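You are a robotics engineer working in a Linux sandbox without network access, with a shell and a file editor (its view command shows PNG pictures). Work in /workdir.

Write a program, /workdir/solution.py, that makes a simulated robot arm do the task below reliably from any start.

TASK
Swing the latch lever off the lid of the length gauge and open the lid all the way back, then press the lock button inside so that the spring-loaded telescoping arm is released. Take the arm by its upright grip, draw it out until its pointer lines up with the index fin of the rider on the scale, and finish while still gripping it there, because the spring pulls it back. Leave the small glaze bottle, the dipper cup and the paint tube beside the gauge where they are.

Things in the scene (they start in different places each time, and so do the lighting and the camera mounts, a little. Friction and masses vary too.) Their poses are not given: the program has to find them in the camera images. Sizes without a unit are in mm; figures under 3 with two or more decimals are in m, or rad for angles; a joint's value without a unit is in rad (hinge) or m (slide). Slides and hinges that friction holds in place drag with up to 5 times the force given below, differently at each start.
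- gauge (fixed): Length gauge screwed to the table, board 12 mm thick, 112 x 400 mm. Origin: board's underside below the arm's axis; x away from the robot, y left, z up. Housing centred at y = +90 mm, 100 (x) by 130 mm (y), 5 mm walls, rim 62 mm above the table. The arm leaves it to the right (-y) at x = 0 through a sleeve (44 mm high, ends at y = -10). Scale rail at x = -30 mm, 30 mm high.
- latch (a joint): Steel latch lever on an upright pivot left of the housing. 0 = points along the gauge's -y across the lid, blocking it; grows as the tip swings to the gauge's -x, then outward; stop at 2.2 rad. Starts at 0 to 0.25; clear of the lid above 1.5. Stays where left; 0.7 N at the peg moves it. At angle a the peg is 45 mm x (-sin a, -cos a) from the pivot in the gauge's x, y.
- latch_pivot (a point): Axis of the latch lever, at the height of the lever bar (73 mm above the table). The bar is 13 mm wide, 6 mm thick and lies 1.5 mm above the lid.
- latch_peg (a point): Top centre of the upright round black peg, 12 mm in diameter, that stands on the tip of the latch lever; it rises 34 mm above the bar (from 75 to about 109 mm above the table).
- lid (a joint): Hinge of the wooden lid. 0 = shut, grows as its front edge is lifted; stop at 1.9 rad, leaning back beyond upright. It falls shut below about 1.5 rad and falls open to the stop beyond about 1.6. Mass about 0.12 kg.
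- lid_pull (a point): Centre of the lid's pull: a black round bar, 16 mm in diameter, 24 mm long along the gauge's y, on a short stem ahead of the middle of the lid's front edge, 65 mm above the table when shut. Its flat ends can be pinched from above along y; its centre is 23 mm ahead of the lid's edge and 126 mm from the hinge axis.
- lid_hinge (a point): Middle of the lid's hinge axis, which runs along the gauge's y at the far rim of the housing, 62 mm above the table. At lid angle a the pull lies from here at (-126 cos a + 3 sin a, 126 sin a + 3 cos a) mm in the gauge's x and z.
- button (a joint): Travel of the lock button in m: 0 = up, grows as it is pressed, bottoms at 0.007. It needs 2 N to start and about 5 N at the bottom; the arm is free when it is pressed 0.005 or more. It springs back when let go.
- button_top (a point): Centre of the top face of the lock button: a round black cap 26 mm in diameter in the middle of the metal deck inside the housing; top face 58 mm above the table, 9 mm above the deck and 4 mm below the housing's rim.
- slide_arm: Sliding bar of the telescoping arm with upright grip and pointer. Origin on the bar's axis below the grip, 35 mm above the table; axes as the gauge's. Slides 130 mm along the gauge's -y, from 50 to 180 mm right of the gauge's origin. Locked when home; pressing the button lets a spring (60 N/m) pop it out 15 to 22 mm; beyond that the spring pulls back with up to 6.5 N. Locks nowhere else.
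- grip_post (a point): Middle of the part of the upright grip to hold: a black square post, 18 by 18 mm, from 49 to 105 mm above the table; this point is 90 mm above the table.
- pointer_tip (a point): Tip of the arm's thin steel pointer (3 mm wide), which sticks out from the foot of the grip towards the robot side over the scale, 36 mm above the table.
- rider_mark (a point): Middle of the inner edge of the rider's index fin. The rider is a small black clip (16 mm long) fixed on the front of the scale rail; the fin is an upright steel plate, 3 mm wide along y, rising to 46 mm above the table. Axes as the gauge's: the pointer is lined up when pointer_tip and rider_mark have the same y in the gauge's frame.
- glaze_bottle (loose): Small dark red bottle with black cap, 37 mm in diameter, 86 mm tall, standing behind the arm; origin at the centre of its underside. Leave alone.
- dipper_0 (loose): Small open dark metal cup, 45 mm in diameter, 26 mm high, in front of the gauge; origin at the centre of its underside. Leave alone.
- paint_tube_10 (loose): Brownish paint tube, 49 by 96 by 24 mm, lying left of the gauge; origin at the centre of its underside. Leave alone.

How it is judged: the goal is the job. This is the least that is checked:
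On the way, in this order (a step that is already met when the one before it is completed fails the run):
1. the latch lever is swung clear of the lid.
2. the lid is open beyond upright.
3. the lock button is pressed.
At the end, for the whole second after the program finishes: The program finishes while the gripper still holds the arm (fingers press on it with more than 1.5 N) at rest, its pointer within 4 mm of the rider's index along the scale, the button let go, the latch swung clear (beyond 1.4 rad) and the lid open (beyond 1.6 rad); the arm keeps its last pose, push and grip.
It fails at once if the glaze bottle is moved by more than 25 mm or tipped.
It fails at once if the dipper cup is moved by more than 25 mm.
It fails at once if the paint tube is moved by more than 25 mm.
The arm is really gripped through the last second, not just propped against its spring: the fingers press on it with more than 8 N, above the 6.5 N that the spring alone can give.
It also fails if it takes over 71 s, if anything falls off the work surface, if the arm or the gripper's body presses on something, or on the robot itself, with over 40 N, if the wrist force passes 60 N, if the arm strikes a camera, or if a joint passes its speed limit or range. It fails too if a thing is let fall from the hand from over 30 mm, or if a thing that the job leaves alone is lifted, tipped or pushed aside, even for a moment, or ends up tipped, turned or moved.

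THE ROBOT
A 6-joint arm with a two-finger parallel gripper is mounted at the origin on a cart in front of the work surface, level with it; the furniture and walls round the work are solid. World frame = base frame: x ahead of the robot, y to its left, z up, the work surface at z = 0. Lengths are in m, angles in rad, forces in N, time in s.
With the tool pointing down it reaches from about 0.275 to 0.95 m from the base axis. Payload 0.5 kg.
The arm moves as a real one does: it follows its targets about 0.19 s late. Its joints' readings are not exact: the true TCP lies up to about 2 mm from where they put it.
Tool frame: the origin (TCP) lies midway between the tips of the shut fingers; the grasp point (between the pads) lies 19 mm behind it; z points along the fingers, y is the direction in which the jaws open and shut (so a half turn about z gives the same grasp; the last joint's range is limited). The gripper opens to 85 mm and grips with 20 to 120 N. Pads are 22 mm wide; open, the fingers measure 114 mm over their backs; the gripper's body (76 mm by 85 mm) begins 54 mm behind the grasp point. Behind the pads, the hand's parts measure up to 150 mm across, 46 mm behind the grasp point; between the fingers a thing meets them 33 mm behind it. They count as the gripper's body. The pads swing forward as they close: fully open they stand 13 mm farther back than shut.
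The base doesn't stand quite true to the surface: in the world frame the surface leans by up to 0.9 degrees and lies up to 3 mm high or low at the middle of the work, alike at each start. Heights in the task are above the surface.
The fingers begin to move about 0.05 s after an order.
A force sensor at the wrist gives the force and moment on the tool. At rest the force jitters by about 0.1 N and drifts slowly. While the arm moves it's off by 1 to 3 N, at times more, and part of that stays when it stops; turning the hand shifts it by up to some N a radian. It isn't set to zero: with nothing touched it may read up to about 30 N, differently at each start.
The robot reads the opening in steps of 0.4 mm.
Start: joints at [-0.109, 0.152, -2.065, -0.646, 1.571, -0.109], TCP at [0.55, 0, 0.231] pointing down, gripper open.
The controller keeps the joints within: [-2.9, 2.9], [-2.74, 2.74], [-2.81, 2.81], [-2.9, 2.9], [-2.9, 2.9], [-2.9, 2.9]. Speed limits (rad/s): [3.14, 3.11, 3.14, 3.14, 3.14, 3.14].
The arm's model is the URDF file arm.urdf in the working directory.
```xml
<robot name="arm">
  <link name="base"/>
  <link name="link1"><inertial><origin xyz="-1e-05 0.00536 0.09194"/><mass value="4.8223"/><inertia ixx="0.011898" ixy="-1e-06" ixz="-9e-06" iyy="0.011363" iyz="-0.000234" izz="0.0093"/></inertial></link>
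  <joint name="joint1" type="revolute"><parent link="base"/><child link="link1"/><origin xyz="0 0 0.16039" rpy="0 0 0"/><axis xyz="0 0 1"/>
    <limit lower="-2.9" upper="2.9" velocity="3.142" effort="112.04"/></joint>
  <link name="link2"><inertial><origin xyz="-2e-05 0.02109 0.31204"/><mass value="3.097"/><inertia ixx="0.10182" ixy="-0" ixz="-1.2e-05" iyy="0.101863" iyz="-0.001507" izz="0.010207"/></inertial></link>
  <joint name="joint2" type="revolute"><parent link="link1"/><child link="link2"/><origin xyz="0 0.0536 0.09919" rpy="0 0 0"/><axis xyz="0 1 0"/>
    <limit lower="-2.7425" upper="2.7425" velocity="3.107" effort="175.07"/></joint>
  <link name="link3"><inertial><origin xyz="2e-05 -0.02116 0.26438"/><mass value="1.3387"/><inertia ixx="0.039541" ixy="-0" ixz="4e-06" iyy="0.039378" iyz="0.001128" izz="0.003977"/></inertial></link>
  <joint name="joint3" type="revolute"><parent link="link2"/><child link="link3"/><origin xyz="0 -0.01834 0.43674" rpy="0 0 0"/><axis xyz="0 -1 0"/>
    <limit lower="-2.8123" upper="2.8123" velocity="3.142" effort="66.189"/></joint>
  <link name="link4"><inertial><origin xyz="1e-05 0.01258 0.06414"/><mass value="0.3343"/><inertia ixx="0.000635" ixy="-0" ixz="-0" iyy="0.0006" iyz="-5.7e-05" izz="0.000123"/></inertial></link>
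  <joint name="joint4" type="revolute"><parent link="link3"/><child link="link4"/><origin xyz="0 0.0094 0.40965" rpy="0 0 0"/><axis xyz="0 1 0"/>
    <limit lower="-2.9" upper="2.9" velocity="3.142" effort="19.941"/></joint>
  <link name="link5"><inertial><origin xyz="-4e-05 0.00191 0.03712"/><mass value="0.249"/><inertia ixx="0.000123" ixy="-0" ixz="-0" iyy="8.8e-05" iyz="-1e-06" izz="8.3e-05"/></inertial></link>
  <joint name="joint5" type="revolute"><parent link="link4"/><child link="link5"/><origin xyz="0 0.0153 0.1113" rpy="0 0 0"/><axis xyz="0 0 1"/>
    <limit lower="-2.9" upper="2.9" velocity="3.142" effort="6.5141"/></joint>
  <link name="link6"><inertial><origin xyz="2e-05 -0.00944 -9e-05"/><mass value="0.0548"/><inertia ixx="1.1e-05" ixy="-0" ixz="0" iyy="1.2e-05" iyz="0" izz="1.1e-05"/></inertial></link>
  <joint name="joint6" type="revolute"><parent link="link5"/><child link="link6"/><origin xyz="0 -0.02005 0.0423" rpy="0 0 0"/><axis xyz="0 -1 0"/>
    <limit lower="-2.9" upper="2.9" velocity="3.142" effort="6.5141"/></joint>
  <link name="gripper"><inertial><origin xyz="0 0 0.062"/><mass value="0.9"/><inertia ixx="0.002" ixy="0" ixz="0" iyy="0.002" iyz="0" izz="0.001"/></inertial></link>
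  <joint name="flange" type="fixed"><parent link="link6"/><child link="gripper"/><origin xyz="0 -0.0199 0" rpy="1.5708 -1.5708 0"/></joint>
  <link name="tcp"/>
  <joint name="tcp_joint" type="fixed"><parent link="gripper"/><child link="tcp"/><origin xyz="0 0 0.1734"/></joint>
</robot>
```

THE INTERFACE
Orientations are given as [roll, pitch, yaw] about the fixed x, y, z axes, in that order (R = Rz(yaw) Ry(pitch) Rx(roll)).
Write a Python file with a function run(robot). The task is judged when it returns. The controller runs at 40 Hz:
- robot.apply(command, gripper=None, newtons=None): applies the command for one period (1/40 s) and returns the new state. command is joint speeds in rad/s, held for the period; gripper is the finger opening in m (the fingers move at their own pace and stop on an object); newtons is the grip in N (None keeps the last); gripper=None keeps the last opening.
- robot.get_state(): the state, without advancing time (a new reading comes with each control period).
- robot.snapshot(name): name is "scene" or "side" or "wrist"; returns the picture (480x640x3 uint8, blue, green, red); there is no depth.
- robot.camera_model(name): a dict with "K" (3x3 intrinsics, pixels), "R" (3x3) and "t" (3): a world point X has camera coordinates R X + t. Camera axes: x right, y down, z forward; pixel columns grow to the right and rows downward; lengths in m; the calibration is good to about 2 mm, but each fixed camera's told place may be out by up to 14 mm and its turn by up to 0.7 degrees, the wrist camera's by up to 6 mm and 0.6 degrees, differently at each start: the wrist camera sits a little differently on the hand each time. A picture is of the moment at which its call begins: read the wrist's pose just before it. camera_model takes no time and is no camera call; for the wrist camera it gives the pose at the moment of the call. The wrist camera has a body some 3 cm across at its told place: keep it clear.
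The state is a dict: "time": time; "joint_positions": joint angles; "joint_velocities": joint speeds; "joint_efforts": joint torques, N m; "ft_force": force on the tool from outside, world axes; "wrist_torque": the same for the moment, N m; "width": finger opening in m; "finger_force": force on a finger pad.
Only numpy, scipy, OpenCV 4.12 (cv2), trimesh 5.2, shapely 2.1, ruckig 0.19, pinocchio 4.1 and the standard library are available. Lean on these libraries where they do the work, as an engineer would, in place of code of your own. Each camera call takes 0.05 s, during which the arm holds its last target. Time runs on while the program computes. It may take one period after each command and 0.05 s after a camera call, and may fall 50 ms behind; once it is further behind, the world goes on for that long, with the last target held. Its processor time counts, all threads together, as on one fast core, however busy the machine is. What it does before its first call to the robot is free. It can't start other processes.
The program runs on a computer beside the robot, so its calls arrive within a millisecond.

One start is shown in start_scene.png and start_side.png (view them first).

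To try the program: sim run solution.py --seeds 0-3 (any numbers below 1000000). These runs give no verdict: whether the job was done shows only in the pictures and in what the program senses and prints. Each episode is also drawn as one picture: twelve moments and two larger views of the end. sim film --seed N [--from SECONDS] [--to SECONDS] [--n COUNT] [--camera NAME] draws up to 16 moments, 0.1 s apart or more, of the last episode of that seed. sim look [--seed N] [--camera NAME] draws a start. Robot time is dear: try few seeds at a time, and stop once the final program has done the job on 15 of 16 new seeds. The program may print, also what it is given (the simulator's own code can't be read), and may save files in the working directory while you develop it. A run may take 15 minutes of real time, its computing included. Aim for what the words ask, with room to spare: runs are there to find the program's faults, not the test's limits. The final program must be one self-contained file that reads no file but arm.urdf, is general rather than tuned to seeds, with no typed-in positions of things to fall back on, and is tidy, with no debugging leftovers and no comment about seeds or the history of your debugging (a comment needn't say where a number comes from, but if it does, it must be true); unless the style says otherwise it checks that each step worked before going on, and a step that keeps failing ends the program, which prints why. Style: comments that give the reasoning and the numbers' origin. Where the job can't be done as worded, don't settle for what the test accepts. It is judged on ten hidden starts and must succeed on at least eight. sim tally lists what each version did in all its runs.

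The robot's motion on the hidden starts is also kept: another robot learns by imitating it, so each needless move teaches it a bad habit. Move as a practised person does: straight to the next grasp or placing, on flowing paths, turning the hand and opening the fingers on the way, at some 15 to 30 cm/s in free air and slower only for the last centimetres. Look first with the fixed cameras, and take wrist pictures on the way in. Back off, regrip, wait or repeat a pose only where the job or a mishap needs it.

```bash
cd /workdir; ls -la; sim --help; nproc; python3 -V
```

View /workdir/start_scene.png

View /workdir/start_side.png

```text
total 928
drwxr-xr-x  3 agent agent   4096 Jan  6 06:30 .
drwxr-xr-x 23 root  root    4096 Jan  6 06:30 ..
-rw-r--r--  1 agent agent   3036 Jan  1  1970 arm.urdf
drwxr-xr-x  2 agent agent   4096 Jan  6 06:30 pics
-rw-r--r--  1 agent agent 444778 Jan  1  1970 start_scene.png
-rw-r--r--  1 agent agent 486947 Jan  1  1970 start_side.png
usage: sim [-h] {run,look,film,tally} ...

positional arguments:
  {run,look,film,tally}

options:
  -h, --help            show this help message and exit
4
Python 3.13.15
```

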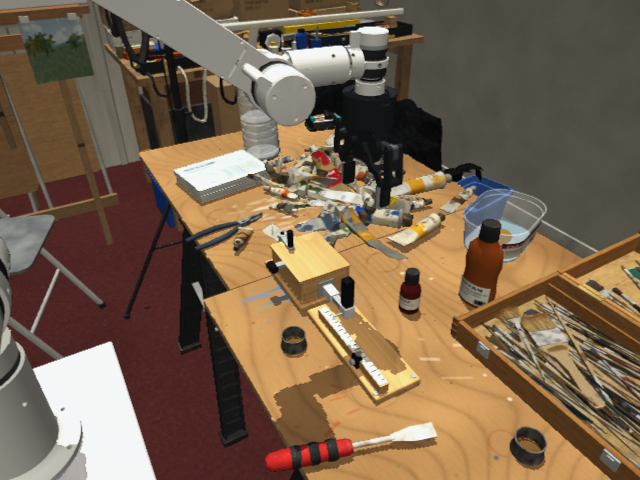

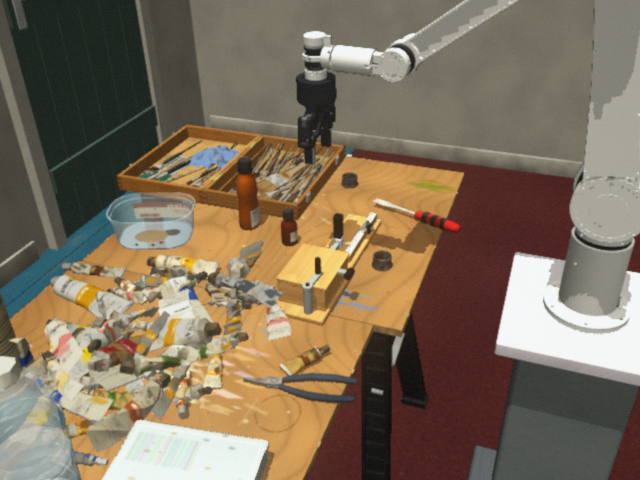

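```bash
cd /workdir; for c in run look film tally; do sim $c --help; done; cat arm.urdf | head -5; ls pics; sim look --seed 1; sim look --seed 1 --camera wrist; sim tally
```

```text
usage: sim run [-h] [--seeds SEEDS] [--film] program

positional arguments:
  program

options:
  -h, --help     show this help message and exit
  --seeds SEEDS
  --film
usage: sim look [-h] [--seed SEED] [--camera CAMERA]

options:
  -h, --help       show this help message and exit
  --seed SEED
  --camera CAMERA
usage: sim film [-h] [--seed SEED] [--from START] [--to STOP] [--n N]
                [--camera CAMERA]

options:
  -h, --help       show this help message and exit
  --seed SEED
  --from START
  --to STOP
  --n N
  --camera CAMERA
usage: sim tally [-h] [program]

positional arguments:
  program

options:
  -h, --help  show this help message and exit
<robot name="arm">
  <link name="base"/>
  <link name="link1"><inertial><origin xyz="-1e-05 0.00536 0.09194"/><mass value="4.8223"/><inertia ixx="0.011898" ixy="-1e-06" ixz="-9e-06" iyy="0.011363" iyz="-0.000234" izz="0.0093"/></inertial></link>
  <joint name="joint1" type="revolute"><parent link="base"/><child link="link1"/><origin xyz="0 0 0.16039" rpy="0 0 0"/><axis xyz="0 0 1"/>
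    <limit lower="-2.9" upper="2.9" velocity="3.142" effort="112.04"/></joint>
picture: /workdir/pics/look_1.png
picture: /workdir/pics/look_2.png
no runs yet
```

View /workdir/pics/look_1.png

View /workdir/pics/look_2.png

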